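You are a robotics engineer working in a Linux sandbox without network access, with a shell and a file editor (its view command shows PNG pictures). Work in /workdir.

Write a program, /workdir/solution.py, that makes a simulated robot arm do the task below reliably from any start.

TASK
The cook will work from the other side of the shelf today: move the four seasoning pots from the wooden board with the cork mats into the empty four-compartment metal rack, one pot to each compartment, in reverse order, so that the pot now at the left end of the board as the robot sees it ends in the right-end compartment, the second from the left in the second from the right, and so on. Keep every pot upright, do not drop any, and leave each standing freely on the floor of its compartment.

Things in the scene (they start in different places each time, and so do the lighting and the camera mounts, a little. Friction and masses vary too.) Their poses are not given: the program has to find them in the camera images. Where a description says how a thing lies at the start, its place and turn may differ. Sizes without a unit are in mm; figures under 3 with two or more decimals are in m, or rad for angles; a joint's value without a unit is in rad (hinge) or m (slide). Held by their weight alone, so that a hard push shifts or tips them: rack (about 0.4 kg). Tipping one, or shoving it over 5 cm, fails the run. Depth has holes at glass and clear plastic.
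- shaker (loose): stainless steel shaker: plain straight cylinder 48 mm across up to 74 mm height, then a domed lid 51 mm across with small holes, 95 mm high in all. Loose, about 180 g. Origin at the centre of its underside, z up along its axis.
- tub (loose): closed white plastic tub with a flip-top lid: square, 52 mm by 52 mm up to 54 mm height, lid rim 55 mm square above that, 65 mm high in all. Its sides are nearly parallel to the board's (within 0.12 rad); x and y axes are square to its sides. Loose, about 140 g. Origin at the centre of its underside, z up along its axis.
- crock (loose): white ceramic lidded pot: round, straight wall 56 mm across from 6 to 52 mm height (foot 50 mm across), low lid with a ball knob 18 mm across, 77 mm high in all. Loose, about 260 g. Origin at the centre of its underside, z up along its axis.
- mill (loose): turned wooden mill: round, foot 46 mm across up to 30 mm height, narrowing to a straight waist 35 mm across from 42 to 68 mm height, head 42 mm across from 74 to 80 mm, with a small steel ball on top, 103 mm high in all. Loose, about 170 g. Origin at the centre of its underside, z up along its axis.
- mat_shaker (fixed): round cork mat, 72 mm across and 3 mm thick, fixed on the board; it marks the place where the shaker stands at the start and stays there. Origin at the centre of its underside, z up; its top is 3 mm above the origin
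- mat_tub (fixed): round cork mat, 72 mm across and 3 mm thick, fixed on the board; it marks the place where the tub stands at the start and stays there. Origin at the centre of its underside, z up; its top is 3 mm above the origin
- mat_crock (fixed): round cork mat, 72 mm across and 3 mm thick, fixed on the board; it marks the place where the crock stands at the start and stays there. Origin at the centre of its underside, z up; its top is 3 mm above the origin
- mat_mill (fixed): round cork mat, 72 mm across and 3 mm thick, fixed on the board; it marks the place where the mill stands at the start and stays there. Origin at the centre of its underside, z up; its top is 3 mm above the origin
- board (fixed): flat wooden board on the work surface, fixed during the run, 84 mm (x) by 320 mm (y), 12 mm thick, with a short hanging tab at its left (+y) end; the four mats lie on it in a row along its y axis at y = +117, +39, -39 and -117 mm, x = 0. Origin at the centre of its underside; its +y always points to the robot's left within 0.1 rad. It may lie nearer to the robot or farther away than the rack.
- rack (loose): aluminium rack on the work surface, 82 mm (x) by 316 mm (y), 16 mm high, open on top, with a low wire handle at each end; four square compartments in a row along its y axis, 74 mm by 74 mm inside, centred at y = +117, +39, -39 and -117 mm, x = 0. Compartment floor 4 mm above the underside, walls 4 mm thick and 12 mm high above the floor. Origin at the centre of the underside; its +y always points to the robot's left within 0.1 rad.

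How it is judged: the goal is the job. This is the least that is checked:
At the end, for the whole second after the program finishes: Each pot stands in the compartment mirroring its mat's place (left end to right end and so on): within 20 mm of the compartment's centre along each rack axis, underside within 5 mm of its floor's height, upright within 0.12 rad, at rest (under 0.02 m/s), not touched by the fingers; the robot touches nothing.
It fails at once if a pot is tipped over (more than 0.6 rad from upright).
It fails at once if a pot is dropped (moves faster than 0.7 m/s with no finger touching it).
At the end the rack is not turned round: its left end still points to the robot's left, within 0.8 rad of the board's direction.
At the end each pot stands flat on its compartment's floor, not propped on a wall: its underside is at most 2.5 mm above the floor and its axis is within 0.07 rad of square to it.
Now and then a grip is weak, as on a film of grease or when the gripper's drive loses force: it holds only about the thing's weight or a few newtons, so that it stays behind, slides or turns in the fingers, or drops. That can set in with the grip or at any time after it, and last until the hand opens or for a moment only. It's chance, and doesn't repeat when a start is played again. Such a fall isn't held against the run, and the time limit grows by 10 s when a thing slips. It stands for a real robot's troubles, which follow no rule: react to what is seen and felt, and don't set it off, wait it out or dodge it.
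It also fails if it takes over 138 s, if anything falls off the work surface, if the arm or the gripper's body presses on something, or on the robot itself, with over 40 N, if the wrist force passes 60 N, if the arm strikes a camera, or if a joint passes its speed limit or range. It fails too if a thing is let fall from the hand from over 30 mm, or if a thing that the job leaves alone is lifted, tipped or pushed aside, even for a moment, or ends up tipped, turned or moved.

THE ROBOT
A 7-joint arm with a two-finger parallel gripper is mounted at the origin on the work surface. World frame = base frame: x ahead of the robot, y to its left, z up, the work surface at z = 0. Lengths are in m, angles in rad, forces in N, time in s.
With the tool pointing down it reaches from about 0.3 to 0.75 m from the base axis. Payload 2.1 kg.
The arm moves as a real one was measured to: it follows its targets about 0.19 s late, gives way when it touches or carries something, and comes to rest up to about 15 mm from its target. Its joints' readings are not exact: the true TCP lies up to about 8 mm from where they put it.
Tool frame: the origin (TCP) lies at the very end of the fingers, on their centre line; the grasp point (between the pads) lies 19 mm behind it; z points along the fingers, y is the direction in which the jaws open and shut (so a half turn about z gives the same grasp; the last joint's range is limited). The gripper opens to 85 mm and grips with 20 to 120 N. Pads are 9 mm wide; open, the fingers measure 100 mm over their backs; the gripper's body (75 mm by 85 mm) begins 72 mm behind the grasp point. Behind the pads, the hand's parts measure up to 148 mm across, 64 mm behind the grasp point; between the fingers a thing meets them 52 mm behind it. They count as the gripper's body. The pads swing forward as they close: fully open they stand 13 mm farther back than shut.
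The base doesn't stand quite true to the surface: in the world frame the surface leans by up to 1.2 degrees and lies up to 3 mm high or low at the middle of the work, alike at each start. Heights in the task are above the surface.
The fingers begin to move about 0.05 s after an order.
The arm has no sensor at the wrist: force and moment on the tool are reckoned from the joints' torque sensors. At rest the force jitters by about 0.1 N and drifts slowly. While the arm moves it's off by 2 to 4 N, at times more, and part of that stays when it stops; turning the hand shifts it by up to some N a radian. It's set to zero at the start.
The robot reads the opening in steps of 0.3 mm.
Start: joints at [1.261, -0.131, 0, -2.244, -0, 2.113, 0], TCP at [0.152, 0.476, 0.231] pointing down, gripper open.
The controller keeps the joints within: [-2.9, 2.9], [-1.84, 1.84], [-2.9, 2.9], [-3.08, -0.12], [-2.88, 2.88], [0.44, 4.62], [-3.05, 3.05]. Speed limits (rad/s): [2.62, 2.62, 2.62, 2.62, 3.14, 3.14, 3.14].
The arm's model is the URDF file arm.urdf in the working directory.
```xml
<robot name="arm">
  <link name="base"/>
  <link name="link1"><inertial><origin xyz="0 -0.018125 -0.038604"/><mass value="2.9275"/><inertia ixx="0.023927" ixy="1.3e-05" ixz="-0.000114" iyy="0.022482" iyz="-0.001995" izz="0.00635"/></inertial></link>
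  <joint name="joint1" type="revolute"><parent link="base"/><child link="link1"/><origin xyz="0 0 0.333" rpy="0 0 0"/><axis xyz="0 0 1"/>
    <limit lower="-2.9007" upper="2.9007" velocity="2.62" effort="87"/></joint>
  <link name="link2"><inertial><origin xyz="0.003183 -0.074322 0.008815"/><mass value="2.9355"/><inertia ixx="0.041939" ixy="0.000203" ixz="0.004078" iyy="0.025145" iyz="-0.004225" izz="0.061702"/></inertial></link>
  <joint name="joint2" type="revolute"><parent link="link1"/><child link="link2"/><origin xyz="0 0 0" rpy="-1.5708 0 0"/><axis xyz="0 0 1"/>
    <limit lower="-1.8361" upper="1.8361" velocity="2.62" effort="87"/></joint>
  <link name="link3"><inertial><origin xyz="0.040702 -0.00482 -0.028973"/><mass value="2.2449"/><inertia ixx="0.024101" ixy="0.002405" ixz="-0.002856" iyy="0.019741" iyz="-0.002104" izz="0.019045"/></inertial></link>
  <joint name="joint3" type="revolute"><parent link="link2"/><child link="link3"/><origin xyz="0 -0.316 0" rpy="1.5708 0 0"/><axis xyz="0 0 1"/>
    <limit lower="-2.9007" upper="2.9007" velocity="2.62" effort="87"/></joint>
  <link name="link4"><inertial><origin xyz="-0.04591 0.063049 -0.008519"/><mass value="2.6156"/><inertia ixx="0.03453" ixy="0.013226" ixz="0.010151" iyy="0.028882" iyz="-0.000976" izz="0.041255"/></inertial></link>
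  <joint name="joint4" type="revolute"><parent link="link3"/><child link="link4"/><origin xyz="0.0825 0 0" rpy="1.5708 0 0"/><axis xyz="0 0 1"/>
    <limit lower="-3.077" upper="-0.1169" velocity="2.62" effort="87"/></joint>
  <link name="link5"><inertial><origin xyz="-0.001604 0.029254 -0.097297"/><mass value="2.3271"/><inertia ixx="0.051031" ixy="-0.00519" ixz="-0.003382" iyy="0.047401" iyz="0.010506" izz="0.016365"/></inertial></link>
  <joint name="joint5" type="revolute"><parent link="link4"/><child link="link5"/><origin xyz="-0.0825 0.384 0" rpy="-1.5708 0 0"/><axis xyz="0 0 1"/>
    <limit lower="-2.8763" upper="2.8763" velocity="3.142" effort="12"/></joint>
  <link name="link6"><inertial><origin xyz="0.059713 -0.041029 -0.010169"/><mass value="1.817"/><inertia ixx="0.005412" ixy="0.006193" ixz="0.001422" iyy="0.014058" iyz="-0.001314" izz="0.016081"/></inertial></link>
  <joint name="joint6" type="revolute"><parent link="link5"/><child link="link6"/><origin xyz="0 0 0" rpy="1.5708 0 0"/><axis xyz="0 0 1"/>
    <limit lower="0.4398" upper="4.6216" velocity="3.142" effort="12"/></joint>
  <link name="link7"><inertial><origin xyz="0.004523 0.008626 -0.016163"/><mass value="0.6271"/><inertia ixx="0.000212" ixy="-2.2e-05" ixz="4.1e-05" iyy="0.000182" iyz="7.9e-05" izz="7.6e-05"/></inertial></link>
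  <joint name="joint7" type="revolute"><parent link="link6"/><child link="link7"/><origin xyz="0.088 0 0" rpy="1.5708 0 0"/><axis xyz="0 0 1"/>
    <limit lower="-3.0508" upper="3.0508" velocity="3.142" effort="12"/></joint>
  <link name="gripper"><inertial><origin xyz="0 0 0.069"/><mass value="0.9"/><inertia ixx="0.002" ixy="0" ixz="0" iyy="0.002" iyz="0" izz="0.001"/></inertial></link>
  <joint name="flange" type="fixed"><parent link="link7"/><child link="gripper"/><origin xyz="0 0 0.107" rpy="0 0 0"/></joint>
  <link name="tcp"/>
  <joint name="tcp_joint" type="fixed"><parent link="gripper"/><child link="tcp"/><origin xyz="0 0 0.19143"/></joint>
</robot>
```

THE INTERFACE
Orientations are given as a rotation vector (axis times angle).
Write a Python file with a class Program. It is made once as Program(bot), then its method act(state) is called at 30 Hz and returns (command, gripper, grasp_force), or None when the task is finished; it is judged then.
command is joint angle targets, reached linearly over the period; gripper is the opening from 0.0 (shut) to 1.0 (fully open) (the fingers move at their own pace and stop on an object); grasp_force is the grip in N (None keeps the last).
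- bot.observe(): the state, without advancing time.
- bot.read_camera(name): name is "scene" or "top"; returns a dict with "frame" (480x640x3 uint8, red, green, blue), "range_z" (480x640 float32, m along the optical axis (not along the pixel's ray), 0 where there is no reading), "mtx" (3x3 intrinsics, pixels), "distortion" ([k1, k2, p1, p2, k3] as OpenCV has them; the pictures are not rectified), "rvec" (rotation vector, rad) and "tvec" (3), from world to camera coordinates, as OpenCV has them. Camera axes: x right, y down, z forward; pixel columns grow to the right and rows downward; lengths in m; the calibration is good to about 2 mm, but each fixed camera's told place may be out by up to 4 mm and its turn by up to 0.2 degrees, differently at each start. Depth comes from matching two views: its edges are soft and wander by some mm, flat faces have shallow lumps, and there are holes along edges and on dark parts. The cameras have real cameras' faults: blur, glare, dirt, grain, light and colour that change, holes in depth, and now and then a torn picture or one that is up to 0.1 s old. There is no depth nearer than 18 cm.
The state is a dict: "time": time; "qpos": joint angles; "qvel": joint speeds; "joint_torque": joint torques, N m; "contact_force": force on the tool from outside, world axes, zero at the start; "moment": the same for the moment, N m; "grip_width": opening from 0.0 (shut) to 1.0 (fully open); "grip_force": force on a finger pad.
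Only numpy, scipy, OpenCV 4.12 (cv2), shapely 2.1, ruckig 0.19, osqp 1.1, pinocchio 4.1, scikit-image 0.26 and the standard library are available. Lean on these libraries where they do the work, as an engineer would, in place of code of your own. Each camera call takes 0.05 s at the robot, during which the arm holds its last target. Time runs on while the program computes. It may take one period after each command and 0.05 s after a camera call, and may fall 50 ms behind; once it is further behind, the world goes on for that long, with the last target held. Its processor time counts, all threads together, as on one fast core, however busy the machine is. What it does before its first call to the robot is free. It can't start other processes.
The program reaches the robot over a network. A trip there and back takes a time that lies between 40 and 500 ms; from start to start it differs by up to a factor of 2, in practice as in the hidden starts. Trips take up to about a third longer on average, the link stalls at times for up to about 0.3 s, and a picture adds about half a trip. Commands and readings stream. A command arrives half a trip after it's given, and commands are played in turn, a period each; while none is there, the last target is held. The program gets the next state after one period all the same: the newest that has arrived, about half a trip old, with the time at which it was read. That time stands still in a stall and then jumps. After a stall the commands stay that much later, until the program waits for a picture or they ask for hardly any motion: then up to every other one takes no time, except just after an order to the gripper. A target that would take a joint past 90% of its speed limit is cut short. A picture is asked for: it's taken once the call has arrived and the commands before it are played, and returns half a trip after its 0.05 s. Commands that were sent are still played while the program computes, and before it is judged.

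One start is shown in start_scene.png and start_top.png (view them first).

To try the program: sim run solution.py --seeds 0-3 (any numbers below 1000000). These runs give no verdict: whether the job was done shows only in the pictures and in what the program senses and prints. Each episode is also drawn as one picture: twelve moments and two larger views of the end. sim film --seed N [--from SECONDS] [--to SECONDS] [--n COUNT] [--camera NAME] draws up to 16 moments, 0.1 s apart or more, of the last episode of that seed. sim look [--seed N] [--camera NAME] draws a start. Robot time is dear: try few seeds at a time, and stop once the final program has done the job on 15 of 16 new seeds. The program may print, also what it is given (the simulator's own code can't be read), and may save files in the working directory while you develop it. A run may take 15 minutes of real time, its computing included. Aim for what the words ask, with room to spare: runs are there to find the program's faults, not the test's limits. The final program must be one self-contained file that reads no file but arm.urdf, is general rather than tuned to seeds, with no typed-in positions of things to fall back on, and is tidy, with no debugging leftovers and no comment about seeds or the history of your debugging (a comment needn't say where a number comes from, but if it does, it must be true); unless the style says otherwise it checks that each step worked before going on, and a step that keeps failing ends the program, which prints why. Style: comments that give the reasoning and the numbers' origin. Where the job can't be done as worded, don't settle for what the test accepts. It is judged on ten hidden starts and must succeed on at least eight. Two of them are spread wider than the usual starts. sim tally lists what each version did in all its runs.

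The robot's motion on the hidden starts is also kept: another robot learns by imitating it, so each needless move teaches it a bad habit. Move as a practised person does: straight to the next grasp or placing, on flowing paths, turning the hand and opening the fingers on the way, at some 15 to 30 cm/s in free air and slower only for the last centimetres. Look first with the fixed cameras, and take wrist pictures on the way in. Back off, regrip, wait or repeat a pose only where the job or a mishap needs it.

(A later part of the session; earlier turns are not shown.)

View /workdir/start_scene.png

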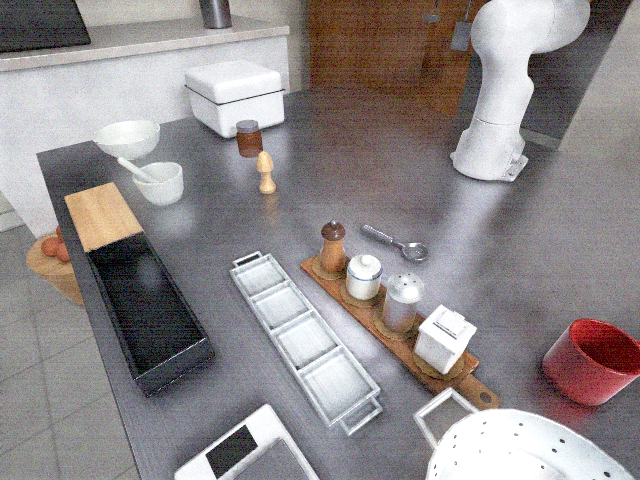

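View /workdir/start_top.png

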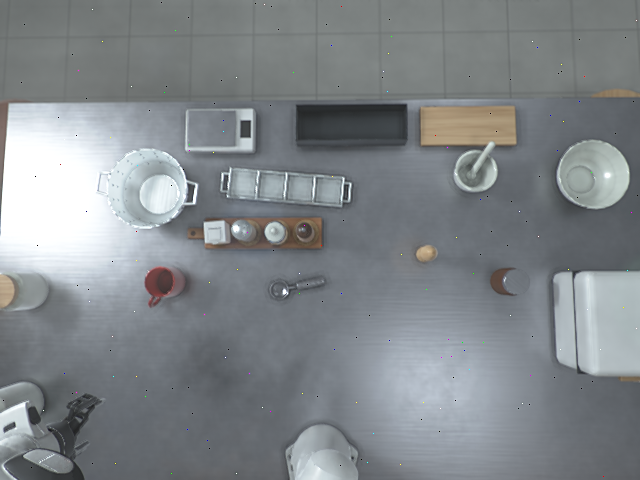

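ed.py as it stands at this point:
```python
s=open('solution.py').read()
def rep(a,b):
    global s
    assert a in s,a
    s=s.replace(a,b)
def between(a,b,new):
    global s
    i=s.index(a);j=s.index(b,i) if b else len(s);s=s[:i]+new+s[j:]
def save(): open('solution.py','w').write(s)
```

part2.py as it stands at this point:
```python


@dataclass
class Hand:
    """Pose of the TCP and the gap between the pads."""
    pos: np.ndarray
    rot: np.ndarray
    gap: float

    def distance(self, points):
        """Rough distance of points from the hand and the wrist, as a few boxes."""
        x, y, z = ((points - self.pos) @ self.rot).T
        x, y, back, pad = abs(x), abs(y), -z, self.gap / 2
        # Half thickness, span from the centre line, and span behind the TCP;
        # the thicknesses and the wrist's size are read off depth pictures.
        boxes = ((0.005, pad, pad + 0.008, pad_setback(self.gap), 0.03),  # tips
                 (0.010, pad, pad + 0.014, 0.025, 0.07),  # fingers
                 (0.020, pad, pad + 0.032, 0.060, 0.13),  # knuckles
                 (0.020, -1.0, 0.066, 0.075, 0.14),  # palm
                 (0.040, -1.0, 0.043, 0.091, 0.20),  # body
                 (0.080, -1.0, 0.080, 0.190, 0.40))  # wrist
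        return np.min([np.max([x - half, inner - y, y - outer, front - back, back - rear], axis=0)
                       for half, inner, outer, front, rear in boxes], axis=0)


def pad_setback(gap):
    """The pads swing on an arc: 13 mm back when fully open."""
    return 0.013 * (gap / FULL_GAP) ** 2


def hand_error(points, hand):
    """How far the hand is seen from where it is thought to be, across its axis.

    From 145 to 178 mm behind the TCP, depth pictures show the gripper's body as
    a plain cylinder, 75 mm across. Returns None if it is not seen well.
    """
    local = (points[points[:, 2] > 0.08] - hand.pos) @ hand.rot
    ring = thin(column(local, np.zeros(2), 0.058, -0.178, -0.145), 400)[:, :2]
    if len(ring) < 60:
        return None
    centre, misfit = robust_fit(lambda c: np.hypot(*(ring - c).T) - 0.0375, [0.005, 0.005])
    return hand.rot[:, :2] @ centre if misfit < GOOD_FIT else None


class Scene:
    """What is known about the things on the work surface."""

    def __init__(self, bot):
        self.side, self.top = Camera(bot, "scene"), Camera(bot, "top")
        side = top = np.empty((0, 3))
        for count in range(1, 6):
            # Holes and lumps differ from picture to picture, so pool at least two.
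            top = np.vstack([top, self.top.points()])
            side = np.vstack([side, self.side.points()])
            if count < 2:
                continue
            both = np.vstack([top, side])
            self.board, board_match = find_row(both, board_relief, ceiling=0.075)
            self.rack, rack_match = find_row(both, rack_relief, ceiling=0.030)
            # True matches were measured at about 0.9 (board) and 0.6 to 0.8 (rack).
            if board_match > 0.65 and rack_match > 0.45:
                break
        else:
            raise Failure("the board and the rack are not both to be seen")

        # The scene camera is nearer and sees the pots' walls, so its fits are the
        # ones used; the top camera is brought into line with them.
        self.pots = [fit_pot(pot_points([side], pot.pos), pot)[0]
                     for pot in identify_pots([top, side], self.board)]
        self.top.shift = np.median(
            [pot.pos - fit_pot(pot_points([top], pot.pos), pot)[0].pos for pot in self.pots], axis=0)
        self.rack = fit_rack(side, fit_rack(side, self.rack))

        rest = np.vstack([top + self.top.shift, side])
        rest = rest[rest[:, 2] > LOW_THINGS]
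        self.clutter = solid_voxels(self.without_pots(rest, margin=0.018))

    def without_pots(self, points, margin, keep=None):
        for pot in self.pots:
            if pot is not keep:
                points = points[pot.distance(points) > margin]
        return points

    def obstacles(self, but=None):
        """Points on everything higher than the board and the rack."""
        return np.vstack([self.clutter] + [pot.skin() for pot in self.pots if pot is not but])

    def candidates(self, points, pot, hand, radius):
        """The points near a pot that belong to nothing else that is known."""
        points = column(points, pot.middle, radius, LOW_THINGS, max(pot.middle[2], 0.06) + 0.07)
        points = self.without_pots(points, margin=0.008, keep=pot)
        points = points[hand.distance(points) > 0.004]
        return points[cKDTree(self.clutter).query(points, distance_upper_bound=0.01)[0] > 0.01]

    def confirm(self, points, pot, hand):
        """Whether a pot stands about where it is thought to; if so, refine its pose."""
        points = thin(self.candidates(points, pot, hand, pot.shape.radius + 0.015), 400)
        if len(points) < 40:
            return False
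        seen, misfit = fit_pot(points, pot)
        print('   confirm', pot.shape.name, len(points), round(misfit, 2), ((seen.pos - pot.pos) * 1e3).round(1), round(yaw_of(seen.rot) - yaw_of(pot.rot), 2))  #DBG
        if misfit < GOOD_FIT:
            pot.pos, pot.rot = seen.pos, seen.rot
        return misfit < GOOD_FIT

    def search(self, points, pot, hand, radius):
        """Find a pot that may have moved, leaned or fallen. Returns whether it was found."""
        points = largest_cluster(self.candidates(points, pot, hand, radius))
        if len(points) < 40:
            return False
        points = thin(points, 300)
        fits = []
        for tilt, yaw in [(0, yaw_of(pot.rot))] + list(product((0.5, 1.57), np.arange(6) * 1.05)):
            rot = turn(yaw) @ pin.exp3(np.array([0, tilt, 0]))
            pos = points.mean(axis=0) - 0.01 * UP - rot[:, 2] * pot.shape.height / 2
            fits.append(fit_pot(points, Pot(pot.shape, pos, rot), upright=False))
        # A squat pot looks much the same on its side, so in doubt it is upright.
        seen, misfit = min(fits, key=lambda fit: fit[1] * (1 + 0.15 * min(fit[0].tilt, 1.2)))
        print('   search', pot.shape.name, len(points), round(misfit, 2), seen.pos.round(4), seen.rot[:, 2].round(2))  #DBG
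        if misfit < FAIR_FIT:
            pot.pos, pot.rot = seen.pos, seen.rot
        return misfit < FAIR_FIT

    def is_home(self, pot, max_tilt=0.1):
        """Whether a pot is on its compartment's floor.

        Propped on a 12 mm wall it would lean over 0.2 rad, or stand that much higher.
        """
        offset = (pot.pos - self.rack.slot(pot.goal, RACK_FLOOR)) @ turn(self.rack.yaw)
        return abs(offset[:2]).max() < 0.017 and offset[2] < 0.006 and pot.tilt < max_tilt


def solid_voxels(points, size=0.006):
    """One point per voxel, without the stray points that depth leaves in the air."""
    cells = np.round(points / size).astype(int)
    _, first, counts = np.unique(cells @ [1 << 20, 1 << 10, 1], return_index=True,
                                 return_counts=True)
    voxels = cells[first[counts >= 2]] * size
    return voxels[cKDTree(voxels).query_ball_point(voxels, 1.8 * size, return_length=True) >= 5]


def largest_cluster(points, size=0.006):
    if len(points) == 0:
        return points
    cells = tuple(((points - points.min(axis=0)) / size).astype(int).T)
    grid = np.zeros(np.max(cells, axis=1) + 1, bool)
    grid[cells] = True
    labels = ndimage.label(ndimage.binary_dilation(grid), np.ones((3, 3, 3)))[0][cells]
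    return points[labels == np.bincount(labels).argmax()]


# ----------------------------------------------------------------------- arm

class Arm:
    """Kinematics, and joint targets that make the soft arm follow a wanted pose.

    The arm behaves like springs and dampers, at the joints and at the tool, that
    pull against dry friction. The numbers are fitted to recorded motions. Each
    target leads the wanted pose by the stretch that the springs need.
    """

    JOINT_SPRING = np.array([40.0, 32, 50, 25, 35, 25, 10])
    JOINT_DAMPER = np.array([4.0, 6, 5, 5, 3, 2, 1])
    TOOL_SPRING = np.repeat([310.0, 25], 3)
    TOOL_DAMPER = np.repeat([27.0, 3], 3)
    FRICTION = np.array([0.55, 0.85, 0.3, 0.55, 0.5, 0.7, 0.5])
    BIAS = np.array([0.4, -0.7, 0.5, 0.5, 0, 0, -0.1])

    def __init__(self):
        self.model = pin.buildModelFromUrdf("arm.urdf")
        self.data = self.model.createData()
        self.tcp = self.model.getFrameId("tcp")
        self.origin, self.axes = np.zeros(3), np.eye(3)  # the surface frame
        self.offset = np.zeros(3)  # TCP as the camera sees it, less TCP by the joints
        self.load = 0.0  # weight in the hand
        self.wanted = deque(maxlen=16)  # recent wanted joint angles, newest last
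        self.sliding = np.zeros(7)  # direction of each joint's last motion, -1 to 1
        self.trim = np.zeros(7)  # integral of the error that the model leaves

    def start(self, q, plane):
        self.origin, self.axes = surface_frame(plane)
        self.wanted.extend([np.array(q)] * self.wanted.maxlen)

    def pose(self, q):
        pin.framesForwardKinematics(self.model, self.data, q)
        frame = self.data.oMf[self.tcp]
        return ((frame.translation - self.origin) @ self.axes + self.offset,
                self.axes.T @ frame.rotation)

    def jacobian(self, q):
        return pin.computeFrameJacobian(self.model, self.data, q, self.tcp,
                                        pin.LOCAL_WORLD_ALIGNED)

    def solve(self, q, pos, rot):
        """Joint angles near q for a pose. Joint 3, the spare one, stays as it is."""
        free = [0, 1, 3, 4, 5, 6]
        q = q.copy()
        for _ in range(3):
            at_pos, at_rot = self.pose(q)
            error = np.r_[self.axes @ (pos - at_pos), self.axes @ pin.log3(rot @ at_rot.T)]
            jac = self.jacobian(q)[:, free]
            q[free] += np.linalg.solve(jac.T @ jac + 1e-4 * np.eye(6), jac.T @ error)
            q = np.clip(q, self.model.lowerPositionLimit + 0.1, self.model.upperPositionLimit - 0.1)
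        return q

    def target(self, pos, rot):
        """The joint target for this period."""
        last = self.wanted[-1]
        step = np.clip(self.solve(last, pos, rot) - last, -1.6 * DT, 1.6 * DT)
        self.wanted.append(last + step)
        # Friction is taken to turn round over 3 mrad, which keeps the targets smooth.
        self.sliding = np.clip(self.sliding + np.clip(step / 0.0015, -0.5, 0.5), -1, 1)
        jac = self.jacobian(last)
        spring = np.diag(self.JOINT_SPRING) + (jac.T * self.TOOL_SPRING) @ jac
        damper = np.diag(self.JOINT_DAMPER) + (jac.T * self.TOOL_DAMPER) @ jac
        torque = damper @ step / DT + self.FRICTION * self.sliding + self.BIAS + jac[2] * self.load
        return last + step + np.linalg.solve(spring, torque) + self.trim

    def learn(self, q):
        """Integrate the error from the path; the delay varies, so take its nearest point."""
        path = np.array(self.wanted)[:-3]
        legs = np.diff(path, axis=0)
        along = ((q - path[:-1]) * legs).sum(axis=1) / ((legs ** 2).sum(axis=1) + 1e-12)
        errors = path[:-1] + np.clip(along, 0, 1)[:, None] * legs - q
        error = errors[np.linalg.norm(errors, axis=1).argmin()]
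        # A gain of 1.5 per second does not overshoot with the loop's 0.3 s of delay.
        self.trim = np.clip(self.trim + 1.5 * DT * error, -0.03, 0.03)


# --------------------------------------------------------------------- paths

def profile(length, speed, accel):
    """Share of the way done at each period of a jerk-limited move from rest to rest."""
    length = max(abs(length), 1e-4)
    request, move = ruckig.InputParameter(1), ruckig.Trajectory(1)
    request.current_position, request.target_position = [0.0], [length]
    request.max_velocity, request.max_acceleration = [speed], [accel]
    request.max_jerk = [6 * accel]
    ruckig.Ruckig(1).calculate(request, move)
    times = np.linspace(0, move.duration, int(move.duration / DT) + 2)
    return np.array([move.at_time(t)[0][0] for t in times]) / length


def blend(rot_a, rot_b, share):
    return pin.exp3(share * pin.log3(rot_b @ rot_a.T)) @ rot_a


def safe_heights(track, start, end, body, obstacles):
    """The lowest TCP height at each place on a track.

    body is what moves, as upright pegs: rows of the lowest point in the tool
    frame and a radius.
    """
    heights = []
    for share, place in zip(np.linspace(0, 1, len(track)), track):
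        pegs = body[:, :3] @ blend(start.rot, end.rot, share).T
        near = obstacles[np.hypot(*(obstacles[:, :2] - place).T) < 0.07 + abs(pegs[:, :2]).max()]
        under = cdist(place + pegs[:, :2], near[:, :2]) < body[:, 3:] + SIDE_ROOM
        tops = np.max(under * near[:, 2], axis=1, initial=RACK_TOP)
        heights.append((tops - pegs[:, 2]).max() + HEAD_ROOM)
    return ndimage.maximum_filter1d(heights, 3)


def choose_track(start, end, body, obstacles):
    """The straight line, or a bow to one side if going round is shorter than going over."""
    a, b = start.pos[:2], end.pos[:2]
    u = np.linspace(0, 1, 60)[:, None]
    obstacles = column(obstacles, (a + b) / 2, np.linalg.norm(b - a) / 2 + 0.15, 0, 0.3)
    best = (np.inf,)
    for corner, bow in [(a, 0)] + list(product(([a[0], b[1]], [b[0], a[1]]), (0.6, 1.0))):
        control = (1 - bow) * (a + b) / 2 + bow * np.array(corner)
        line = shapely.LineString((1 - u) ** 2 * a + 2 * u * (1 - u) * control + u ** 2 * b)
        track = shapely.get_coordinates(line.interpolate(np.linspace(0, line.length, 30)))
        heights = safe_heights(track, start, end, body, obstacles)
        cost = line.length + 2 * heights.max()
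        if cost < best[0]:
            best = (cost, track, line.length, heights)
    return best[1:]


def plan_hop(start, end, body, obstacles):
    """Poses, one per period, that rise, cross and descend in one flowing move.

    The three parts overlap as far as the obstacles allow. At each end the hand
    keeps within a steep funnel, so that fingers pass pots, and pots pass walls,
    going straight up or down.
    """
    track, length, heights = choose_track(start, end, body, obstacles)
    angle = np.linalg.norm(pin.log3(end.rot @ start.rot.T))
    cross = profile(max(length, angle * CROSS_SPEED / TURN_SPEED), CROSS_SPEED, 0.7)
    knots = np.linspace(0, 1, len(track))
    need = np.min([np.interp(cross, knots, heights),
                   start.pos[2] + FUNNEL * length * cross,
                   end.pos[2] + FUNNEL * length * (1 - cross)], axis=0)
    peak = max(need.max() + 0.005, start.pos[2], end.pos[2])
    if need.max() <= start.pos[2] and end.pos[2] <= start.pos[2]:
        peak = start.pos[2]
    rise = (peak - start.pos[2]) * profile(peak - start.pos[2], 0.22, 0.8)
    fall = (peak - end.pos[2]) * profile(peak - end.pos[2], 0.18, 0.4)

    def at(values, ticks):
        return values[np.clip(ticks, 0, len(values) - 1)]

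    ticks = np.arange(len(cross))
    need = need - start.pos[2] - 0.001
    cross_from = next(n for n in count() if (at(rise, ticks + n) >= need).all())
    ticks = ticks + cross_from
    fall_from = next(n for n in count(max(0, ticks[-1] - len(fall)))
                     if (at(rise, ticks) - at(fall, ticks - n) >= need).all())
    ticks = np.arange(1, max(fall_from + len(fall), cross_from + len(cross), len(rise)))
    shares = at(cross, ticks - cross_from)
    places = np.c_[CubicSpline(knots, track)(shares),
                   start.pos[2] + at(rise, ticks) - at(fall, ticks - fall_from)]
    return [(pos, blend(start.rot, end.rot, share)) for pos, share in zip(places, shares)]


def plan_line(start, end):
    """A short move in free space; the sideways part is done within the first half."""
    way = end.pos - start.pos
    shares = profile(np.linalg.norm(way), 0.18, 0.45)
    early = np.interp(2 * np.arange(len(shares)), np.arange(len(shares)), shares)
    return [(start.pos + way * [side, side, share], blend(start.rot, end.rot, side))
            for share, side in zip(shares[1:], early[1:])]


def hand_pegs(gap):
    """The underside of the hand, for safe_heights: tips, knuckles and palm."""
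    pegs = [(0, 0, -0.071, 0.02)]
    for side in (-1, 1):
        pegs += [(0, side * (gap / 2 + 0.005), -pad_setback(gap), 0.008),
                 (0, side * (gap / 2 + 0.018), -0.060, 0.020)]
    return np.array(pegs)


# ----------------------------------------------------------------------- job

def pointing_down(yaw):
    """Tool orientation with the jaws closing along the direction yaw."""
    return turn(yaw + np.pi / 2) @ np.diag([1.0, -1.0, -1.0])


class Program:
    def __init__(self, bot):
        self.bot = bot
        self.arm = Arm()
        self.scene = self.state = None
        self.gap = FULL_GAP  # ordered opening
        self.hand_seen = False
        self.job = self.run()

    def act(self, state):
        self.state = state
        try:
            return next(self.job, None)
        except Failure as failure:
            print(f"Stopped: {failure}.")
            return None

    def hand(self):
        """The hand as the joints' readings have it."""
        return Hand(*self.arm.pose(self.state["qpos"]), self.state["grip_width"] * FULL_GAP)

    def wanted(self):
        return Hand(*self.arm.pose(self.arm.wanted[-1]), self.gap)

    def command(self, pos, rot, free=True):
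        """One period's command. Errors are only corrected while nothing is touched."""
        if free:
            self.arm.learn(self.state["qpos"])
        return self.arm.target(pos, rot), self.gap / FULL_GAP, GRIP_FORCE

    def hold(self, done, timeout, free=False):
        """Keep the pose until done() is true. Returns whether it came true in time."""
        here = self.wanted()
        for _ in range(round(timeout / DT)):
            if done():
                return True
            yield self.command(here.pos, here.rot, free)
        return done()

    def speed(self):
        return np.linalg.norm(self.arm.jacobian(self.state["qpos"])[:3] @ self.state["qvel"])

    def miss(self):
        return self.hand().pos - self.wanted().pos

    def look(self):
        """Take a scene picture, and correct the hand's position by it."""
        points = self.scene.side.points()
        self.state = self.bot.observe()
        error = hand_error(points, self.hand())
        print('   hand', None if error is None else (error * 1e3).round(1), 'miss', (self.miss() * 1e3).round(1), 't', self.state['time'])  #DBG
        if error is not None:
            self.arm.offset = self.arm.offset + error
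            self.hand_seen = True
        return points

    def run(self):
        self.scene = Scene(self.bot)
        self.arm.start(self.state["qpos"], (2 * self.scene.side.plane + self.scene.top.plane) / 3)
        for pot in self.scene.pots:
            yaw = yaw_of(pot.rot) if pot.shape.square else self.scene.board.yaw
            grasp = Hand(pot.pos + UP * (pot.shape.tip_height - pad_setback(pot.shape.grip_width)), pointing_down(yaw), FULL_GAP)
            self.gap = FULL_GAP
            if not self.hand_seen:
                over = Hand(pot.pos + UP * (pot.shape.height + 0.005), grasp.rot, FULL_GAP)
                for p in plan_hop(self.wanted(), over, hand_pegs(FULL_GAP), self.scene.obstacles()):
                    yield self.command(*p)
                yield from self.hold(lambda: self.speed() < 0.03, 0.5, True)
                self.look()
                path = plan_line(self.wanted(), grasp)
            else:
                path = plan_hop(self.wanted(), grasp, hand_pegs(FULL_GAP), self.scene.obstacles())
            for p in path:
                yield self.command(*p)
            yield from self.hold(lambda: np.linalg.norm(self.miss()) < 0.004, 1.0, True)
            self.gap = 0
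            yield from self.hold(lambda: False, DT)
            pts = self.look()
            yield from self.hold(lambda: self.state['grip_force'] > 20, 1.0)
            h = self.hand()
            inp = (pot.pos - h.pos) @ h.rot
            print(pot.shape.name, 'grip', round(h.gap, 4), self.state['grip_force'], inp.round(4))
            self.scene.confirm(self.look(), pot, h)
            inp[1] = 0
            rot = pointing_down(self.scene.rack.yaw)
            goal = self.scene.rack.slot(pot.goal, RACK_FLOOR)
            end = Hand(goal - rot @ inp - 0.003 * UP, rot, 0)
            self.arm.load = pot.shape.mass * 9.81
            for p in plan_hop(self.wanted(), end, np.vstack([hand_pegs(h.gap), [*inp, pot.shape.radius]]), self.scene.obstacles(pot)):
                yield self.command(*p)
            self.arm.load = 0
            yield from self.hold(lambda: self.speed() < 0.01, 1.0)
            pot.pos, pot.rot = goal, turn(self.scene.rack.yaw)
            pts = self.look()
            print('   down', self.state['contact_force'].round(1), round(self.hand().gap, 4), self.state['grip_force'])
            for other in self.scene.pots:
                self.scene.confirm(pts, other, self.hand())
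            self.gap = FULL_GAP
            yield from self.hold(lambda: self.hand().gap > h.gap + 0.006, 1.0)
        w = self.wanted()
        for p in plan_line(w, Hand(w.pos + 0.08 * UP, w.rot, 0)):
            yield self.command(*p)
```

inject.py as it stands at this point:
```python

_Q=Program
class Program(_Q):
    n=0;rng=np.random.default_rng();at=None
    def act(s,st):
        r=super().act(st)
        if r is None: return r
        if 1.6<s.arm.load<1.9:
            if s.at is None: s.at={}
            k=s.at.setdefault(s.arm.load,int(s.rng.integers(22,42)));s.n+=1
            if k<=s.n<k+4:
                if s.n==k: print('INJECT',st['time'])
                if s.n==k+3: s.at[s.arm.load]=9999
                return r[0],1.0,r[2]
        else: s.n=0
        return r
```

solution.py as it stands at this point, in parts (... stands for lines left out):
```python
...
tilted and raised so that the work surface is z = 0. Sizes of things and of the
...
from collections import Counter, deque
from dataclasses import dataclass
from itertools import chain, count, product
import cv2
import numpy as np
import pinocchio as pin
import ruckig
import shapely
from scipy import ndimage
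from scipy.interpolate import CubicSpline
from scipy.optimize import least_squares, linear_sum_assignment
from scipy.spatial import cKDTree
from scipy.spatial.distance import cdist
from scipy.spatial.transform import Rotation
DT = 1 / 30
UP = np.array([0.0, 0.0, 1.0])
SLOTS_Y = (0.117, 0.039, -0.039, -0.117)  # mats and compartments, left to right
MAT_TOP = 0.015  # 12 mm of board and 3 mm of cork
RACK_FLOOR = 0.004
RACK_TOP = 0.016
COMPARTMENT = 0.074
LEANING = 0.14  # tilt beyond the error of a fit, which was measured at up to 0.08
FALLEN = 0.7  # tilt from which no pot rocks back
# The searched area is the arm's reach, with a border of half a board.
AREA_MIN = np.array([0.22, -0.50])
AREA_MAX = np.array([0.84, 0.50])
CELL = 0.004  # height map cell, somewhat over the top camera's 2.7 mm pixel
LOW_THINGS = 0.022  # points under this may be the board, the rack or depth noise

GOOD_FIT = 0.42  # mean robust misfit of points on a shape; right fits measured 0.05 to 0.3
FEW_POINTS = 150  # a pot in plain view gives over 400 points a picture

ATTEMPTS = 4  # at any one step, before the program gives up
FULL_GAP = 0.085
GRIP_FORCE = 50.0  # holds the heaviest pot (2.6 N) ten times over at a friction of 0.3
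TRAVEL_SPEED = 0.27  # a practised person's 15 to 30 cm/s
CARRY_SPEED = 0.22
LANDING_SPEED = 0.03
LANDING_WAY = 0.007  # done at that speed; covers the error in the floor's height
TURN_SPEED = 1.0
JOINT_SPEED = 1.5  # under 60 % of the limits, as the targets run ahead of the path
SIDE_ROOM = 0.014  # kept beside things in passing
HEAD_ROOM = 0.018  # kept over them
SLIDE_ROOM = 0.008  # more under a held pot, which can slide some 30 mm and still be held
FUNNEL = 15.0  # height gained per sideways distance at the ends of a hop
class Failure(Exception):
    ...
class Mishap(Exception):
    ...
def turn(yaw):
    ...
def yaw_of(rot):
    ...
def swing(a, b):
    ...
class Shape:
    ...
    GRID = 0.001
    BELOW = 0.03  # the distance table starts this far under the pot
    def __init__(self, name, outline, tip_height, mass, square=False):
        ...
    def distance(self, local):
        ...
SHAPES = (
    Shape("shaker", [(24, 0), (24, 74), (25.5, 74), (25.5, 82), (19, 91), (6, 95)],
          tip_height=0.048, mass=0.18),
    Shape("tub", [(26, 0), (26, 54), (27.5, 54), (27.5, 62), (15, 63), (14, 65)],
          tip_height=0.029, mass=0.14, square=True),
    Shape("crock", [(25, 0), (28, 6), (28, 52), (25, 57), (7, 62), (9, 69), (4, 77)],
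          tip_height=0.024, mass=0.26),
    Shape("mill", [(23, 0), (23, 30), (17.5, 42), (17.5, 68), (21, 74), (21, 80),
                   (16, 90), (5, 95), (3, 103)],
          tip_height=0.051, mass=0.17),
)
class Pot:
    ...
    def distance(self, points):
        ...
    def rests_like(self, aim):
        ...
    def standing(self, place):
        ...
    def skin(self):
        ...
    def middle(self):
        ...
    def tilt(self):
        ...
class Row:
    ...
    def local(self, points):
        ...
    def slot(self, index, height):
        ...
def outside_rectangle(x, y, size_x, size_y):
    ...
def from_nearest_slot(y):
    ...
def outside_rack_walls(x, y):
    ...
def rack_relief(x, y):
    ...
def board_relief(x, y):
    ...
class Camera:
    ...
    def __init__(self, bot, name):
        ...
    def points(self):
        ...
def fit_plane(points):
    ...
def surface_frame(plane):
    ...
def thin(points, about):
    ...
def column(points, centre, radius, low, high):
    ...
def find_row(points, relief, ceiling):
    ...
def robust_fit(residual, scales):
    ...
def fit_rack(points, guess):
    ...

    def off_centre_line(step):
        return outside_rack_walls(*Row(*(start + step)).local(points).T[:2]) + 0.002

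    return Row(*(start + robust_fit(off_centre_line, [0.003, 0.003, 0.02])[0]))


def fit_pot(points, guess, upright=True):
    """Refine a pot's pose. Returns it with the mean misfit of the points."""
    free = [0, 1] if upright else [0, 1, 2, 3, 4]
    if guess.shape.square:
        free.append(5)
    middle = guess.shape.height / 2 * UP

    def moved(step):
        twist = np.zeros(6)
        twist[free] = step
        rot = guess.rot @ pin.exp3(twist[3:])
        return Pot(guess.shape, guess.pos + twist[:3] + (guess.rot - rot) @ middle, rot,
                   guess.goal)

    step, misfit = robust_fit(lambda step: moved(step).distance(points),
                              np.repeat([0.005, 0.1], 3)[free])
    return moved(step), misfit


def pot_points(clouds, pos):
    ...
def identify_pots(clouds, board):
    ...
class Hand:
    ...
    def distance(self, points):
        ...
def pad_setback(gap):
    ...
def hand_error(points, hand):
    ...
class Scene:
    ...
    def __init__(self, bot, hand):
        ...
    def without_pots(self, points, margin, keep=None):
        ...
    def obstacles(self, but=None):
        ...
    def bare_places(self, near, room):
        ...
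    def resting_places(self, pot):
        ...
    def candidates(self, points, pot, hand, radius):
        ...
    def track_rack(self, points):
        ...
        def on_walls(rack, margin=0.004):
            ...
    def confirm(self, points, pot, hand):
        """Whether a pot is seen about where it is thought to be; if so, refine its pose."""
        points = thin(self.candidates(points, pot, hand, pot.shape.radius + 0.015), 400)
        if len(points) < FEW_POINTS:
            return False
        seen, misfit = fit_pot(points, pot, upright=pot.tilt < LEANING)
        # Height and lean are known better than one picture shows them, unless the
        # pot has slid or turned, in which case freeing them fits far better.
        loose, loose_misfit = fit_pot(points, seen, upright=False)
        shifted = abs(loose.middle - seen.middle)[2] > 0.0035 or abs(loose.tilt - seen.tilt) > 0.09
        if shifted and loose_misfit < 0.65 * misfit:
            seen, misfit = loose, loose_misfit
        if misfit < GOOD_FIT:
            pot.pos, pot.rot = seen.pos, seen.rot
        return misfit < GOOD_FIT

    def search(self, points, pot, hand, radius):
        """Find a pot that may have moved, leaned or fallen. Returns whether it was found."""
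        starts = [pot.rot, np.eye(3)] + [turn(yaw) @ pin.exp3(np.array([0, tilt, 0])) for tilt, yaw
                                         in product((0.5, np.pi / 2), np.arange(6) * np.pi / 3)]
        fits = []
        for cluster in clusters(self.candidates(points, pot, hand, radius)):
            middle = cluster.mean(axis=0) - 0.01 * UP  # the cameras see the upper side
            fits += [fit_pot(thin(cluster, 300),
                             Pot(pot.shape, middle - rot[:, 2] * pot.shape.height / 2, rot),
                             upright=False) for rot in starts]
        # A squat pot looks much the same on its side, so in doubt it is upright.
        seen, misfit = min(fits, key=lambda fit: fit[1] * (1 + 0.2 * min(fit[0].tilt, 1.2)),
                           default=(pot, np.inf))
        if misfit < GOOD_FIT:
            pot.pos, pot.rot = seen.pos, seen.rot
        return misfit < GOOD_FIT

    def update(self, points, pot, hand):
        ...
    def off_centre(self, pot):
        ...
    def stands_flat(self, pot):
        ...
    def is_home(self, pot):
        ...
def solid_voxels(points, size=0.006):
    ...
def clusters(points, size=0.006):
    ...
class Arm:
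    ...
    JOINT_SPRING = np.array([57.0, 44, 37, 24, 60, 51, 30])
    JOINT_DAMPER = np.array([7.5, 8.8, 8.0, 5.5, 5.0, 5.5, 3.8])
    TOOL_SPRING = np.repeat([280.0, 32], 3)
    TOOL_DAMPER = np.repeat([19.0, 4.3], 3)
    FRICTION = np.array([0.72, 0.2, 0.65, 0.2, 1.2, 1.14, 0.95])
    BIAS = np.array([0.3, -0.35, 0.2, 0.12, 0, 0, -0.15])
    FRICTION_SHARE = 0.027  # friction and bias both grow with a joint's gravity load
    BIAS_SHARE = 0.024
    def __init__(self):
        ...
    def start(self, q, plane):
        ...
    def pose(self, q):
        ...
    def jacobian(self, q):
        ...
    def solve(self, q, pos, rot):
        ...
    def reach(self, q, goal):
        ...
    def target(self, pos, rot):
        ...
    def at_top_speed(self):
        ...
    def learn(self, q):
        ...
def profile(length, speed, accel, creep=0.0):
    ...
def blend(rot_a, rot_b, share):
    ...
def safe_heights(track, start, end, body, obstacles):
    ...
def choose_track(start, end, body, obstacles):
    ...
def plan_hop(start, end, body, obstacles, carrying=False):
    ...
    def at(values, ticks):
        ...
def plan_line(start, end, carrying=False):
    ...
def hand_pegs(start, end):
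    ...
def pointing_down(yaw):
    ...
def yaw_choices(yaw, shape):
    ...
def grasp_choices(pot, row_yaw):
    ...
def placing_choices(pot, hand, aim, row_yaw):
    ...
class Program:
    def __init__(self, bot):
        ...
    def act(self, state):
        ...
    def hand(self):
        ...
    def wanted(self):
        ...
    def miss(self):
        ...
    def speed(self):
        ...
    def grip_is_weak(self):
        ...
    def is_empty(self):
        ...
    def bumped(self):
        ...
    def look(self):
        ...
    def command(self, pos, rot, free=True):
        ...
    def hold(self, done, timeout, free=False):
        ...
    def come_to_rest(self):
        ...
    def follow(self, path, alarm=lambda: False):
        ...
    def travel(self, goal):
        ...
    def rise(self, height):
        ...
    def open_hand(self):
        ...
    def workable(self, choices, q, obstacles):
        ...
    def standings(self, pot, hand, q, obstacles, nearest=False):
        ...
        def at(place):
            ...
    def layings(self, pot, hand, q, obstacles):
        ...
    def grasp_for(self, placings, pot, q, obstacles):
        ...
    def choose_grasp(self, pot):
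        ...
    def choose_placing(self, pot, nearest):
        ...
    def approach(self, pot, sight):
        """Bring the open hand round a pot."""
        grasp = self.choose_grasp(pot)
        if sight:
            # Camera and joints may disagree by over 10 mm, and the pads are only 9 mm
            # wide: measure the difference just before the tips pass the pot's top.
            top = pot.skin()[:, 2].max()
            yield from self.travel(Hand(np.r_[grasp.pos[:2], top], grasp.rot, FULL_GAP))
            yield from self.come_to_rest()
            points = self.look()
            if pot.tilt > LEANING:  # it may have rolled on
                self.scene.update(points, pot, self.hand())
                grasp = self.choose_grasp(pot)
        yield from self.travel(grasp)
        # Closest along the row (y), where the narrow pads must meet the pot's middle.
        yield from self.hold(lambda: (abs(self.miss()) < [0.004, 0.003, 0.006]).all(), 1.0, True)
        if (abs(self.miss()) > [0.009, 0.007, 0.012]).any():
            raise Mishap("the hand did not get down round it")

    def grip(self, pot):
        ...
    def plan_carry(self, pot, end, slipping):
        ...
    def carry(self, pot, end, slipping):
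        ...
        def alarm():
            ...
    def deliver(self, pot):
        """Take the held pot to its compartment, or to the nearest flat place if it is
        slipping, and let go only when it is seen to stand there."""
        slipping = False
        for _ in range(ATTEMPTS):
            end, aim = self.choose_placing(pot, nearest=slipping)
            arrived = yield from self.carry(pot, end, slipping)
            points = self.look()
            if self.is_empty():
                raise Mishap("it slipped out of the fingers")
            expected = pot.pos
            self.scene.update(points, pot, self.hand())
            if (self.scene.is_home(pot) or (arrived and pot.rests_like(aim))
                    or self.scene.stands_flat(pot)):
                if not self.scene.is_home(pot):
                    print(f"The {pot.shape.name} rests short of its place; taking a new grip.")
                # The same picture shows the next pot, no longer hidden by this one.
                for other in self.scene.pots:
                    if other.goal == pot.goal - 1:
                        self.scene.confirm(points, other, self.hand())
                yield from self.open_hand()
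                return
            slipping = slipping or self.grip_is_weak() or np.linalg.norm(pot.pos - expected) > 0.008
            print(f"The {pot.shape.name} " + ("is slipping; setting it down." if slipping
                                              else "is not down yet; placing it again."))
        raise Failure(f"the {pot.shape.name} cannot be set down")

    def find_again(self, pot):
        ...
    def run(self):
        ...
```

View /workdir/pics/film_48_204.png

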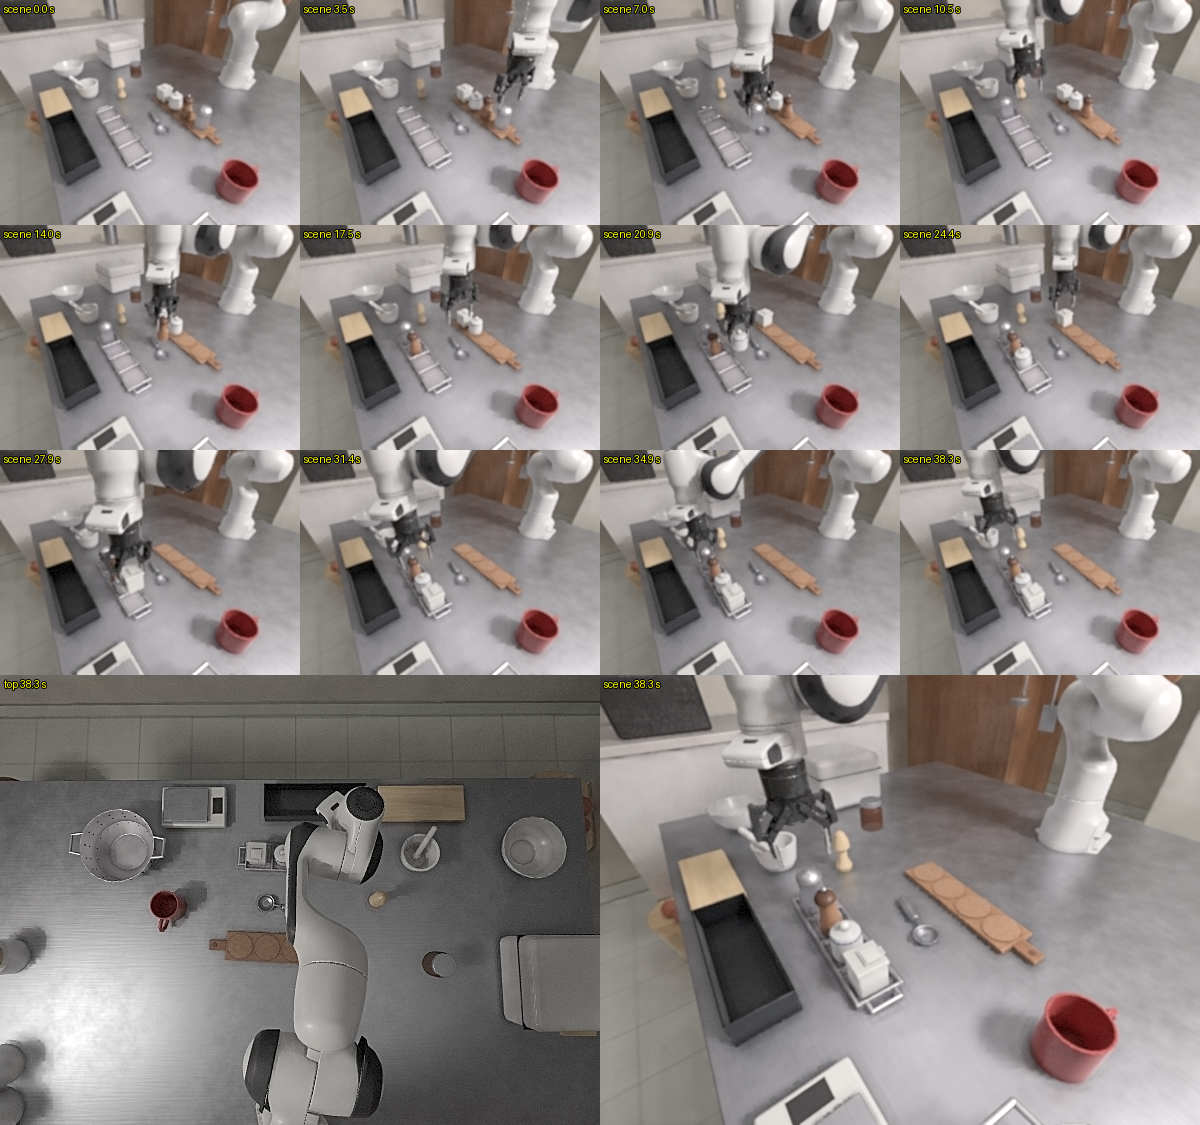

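```bash
cd /workdir; python3 - <<'E'
from ed import *
between("def fit_pot(","    if guess.shape.square",'''def fit_pot(points, guess, lift=False, lean=False):
    """Refine a pot's place, and its height and lean if asked. Returns it with its misfit."""
    free = [0, 1] + [2] * lift + [3, 4] * lean
''')
between("        seen, misfit = fit_pot(points, pot, upright","        if misfit < GOOD_FIT:",'''        seen, misfit = fit_pot(points, pot)
        # Height and lean are known better than one picture shows them, unless the
        # pot has slid or turned, in which case freeing them fits clearly better.
        slid, slid_misfit = fit_pot(points, seen, lift=True)
        turned, turned_misfit = fit_pot(points, slid, lift=True, lean=True)
        if pot.tilt > LEANING or turned_misfit < slid_misfit - CLEARLY_BETTER:
            seen, misfit = turned, turned_misfit
        elif abs(slid.pos - seen.pos)[2] > 0.003 and slid_misfit < misfit - CLEARLY_BETTER:
            seen, misfit = slid, slid_misfit
''')
between("        starts = [pot.rot","        if misfit < GOOD_FIT:",'''        starts = [(pot.standing(pot.pos).rot, False), (pot.rot, True)]
        starts += [(turn(yaw) @ pin.exp3(np.array([0, tilt, 0])), True)
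                   for tilt, yaw in product((0.4, np.pi / 2), np.arange(6) * np.pi / 3)]
        fits = []
        for cluster in clusters(self.candidates(points, pot, hand, radius)):
            middle = cluster.mean(axis=0) - 0.01 * UP  # the cameras see the upper side
            for rot, lean in starts:
                guess = Pot(pot.shape, middle - rot[:, 2] * pot.shape.height / 2, rot)
                fits.append(fit_pot(thin(cluster, 300), guess, lift=True, lean=lean))
        # A squat or half-hidden pot looks much the same leaning, so in doubt it is upright.
        seen, misfit = min(fits, key=lambda fit: fit[1] + CLEARLY_BETTER * (fit[0].tilt > 1e-3),
                           default=(pot, np.inf))
''')
rep("FEW_POINTS = 150","CLEARLY_BETTER = 0.07  # gain in misfit needed to believe that a pot has slid or leans\nFEW_POINTS = 150")
rep('''                    scene.update(points, pot, self.hand())
        print(''','''                    scene.update(points, pot, self.hand())
                    if not scene.is_home(pot):
                        print(f"The {pot.shape.name} no longer stands right; placing it again.")
        print(''')
save()
import ed
d=ed.s.replace("        if pot.tilt > LEANING or turned","        print('    c',pot.shape.name,len(points),np.round([misfit,slid_misfit,turned_misfit,turned.tilt,(slid.pos-seen.pos)[2]*1e3],2))\n        if pot.tilt > LEANING or turned")
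open('dev.py','w').write(d);open('devi.py','w').write(d+open('inject.py').read().replace("1.6<s.arm.load<1.9","(abs(s.arm.load-1.3734)<.01 or s.arm.load>2)"))
E
sim run dev.py --seeds 204; sim run devi.py --seeds 8-10
```

```text
seed 204: ran (31.89 s, 0.22 s of it while the program computed)
  peaks (forces smoothed over 0.04 s; joint_speed as a share of its limit): {'wrist_N': 12.44, 'joint_speed': 0.47}
  printed:
        c shaker 462 [0.14 0.12 0.11 0.03 1.11]
        c shaker 441 [ 0.2   0.16  0.14  0.04 -2.27]
        c mill 409 [ 0.11  0.11  0.11  0.01 -0.81]
        c mill 724 [ 0.15  0.14  0.14  0.01 -1.1 ]
        c mill 773 [ 0.21  0.14  0.13  0.03 -2.83]
        c crock 727 [ 0.13  0.13  0.12  0.03 -0.4 ]
        c crock 581 [0.14 0.13 0.13 0.02 0.45]
        c crock 540 [ 0.17  0.12  0.12  0.03 -1.4 ]
        c tub 783 [ 0.17  0.13  0.12  0.05 -1.64]
        c tub 665 [ 0.13  0.12  0.12  0.03 -0.62]
        c tub 486 [ 0.28  0.11  0.1   0.04 -2.6 ]
        c shaker 329 [ 0.23  0.13  0.12  0.1  -2.24]
        c crock 716 [ 0.15  0.11  0.11  0.02 -1.04]
        c tub 412 [ 0.3   0.13  0.12  0.04 -2.64]
    Done. From left to right in the rack, with distance from the compartment's centre:
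    tub 2 mm, crock 4 mm, mill 2 mm, shaker 2 mm
seed 204 drawn, picture: /workdir/pics/film_49_204.png
1 run
seed 8: ran (38.88 s, 0.62 s of it while the program computed)
  peaks (forces smoothed over 0.04 s; joint_speed as a share of its limit): {'wrist_N': 11.14, 'joint_speed': 0.46}
  printed:
        c tub 417 [ 0.19  0.17  0.15  0.05 -1.01]
    INJECT 6.15
    Mishap with the tub: it slipped out of the fingers.
        c shaker 452 [0.1  0.1  0.1  0.01 0.47]
        c crock 668 [ 0.12  0.12  0.12  0.02 -0.26]
        c mill 515 [0.18 0.18 0.16 0.03 0.2 ]
        c tub 589 [0.15 0.14 0.14 0.03 0.5 ]
        c tub 672 [ 0.18  0.16  0.16  0.01 -0.93]
        c shaker 414 [0.13 0.12 0.12 0.02 0.36]
        c shaker 714 [0.15 0.15 0.15 0.01 0.83]
        c shaker 754 [ 0.14  0.13  0.12  0.04 -0.83]
        c crock 624 [0.16 0.15 0.14 0.07 0.41]
        c crock 496 [0.18 0.18 0.16 0.04 0.79]
    INJECT 23.3083
        c crock 778 [  1.24   0.45   0.41   0.34 -39.03]
    The crock is slipping; setting it down.
        c crock 401 [ 0.16  0.12  0.1   0.06 -1.52]
        c mill 529 [ 0.19  0.19  0.17  0.03 -0.98]
        c mill 416 [ 0.13  0.11  0.1   0.01 -1.57]
        c tub 432 [ 0.2   0.16  0.15  0.02 -1.32]
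        c shaker 698 [ 0.12  0.1   0.1   0.03 -1.21]
        c crock 654 [ 0.21  0.09  0.08  0.06 -3.13]
        c mill 431 [ 0.11  0.08  0.08  0.   -1.75]
    Done. From left to right in the rack, with distance from the compartment's centre:
    mill 2 mm, crock 6 mm, shaker 1 mm, tub 2 mm
seed 9: ran (70.53 s, 1.08 s of it while the program computed)
  peaks (forces smoothed over 0.04 s; joint_speed as a share of its limit): {'wrist_N': 12.65, 'joint_speed': 0.35}
  printed:
        c shaker 530 [0.09 0.08 0.08 0.01 0.87]
        c shaker 436 [ 0.21  0.16  0.12  0.1  -2.57]
        c tub 415 [0.11 0.11 0.1  0.03 0.15]
        c tub 488 [0.13 0.13 0.12 0.03 0.26]
    INJECT 12.3667
    Mishap with the tub: it slipped out of the fingers.
        c shaker 377 [ 0.31  0.21  0.17  0.11 -3.43]
        c mill 715 [ 0.12  0.12  0.11  0.02 -0.39]
        c crock 653 [0.18 0.15 0.15 0.04 1.59]
        c tub 739 [0.17 0.17 0.17 1.33 0.32]
        c tub 627 [ 0.52  0.16  0.16  1.33 -5.34]
    The tub is slipping; setting it down.
    Mishap with the tub: it slipped out of the fingers.
        c shaker 400 [ 0.15  0.15  0.14  0.08 -0.24]
        c mill 724 [ 0.14  0.14  0.11  0.03 -0.35]
        c crock 642 [0.21 0.15 0.15 0.02 2.34]
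        c mill 661 [ 0.16  0.16  0.13  0.04 -0.15]
        c mill 470 [0.17 0.16 0.15 0.01 1.13]
        c crock 628 [0.16 0.13 0.13 0.03 1.67]
        c crock 625 [0.17 0.14 0.14 0.   1.7 ]
    INJECT 29.4417
    Mishap with the crock: it slipped out of the fingers.
        c tub 588 [0.17 0.17 0.15 1.81 0.33]
        c mill 590 [ 0.16  0.16  0.14  0.05 -0.47]
        c crock 740 [0.16 0.16 0.15 0.05 0.45]
        c crock 528 [0.21 0.17 0.17 0.02 1.64]
        c tub 713 [0.2  0.2  0.16 1.84 0.23]
        c tub 300 [ 0.2   0.16  0.15  1.56 -1.52]
    The tub rests short of its place; taking a new grip.
        c mill 579 [ 0.12  0.12  0.1   0.05 -0.36]
        c tub 413 [ 0.19  0.19  0.16  1.63 -0.08]
    The tub rests short of its place; taking a new grip.
        c mill 546 [ 0.17  0.16  0.13  0.07 -0.44]
        c tub 317 [ 0.16  0.16  0.15  0.07 -0.47]
        c tub 564 [0.23 0.19 0.19 0.02 1.64]
        c mill 581 [ 0.19  0.18  0.13  0.08 -0.34]
        c shaker 449 [0.2  0.19 0.17 0.08 0.87]
        c tub 693 [0.21 0.21 0.2  0.06 0.07]
        c mill 576 [0.17 0.17 0.15 0.06 0.05]
        c crock 704 [0.12 0.1  0.1  0.02 1.16]
    Done. From left to right in the rack, with distance from the compartment's centre:
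    crock 1 mm, mill 2 mm, tub 2 mm, shaker 5 mm
seed 10: ran (52.96 s, 0.75 s of it while the program computed)
  peaks (forces smoothed over 0.04 s; joint_speed as a share of its limit): {'wrist_N': 12.16, 'joint_speed': 0.42}
  printed:
        c mill 676 [ 0.13  0.12  0.12  0.02 -0.56]
        c mill 605 [ 0.28  0.18  0.15  0.06 -5.3 ]
        c tub 478 [ 0.18  0.17  0.17  0.03 -0.41]
    The grip on the tub is weak; gripping again.
        c tub 791 [ 0.17  0.17  0.16  0.05 -0.02]
    INJECT 13.875
    Mishap with the tub: it slipped out of the fingers.
        c mill 559 [0.15 0.15 0.14 0.02 0.75]
        c shaker 665 [0.16 0.15 0.15 0.03 0.8 ]
        c crock 435 [ 0.16  0.16  0.16  0.03 -0.17]
        c tub 693 [ 0.13  0.12  0.12  1.92 -0.21]
        c tub 525 [ 0.23  0.23  0.2   0.07 -0.13]
        c shaker 668 [0.2  0.19 0.19 0.02 0.56]
        c shaker 495 [ 0.08  0.08  0.07  0.02 -0.37]
        c crock 388 [0.15 0.15 0.13 0.07 0.44]
        c crock 464 [ 0.17  0.16  0.15  0.06 -0.61]
    INJECT 42.45
    Mishap with the crock: it slipped out of the fingers.
        c mill 508 [ 0.19  0.18  0.18  0.01 -0.6 ]
        c tub 403 [ 0.2   0.15  0.13  0.04 -1.38]
        c shaker 513 [ 0.09  0.08  0.08  0.02 -0.82]
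        c crock 580 [0.13 0.12 0.12 0.03 0.68]
        c crock 464 [ 0.2   0.11  0.1   0.02 -2.17]
        c mill 481 [0.16 0.16 0.16 0.02 0.15]
        c tub 459 [ 0.2   0.16  0.15  0.04 -1.89]
        c shaker 520 [ 0.08  0.08  0.07  0.02 -0.51]
        c crock 484 [ 0.18  0.09  0.09  0.01 -2.19]
    Done. From left to right in the rack, with distance from the compartment's centre:
    crock 1 mm, shaker 5 mm, tub 7 mm, mill 3 mm
seed 8 drawn, picture: /workdir/pics/film_52_8.png
seed 9 drawn, picture: /workdir/pics/film_52_9.png
seed 10 drawn, picture: /workdir/pics/film_52_10.png
3 run
```

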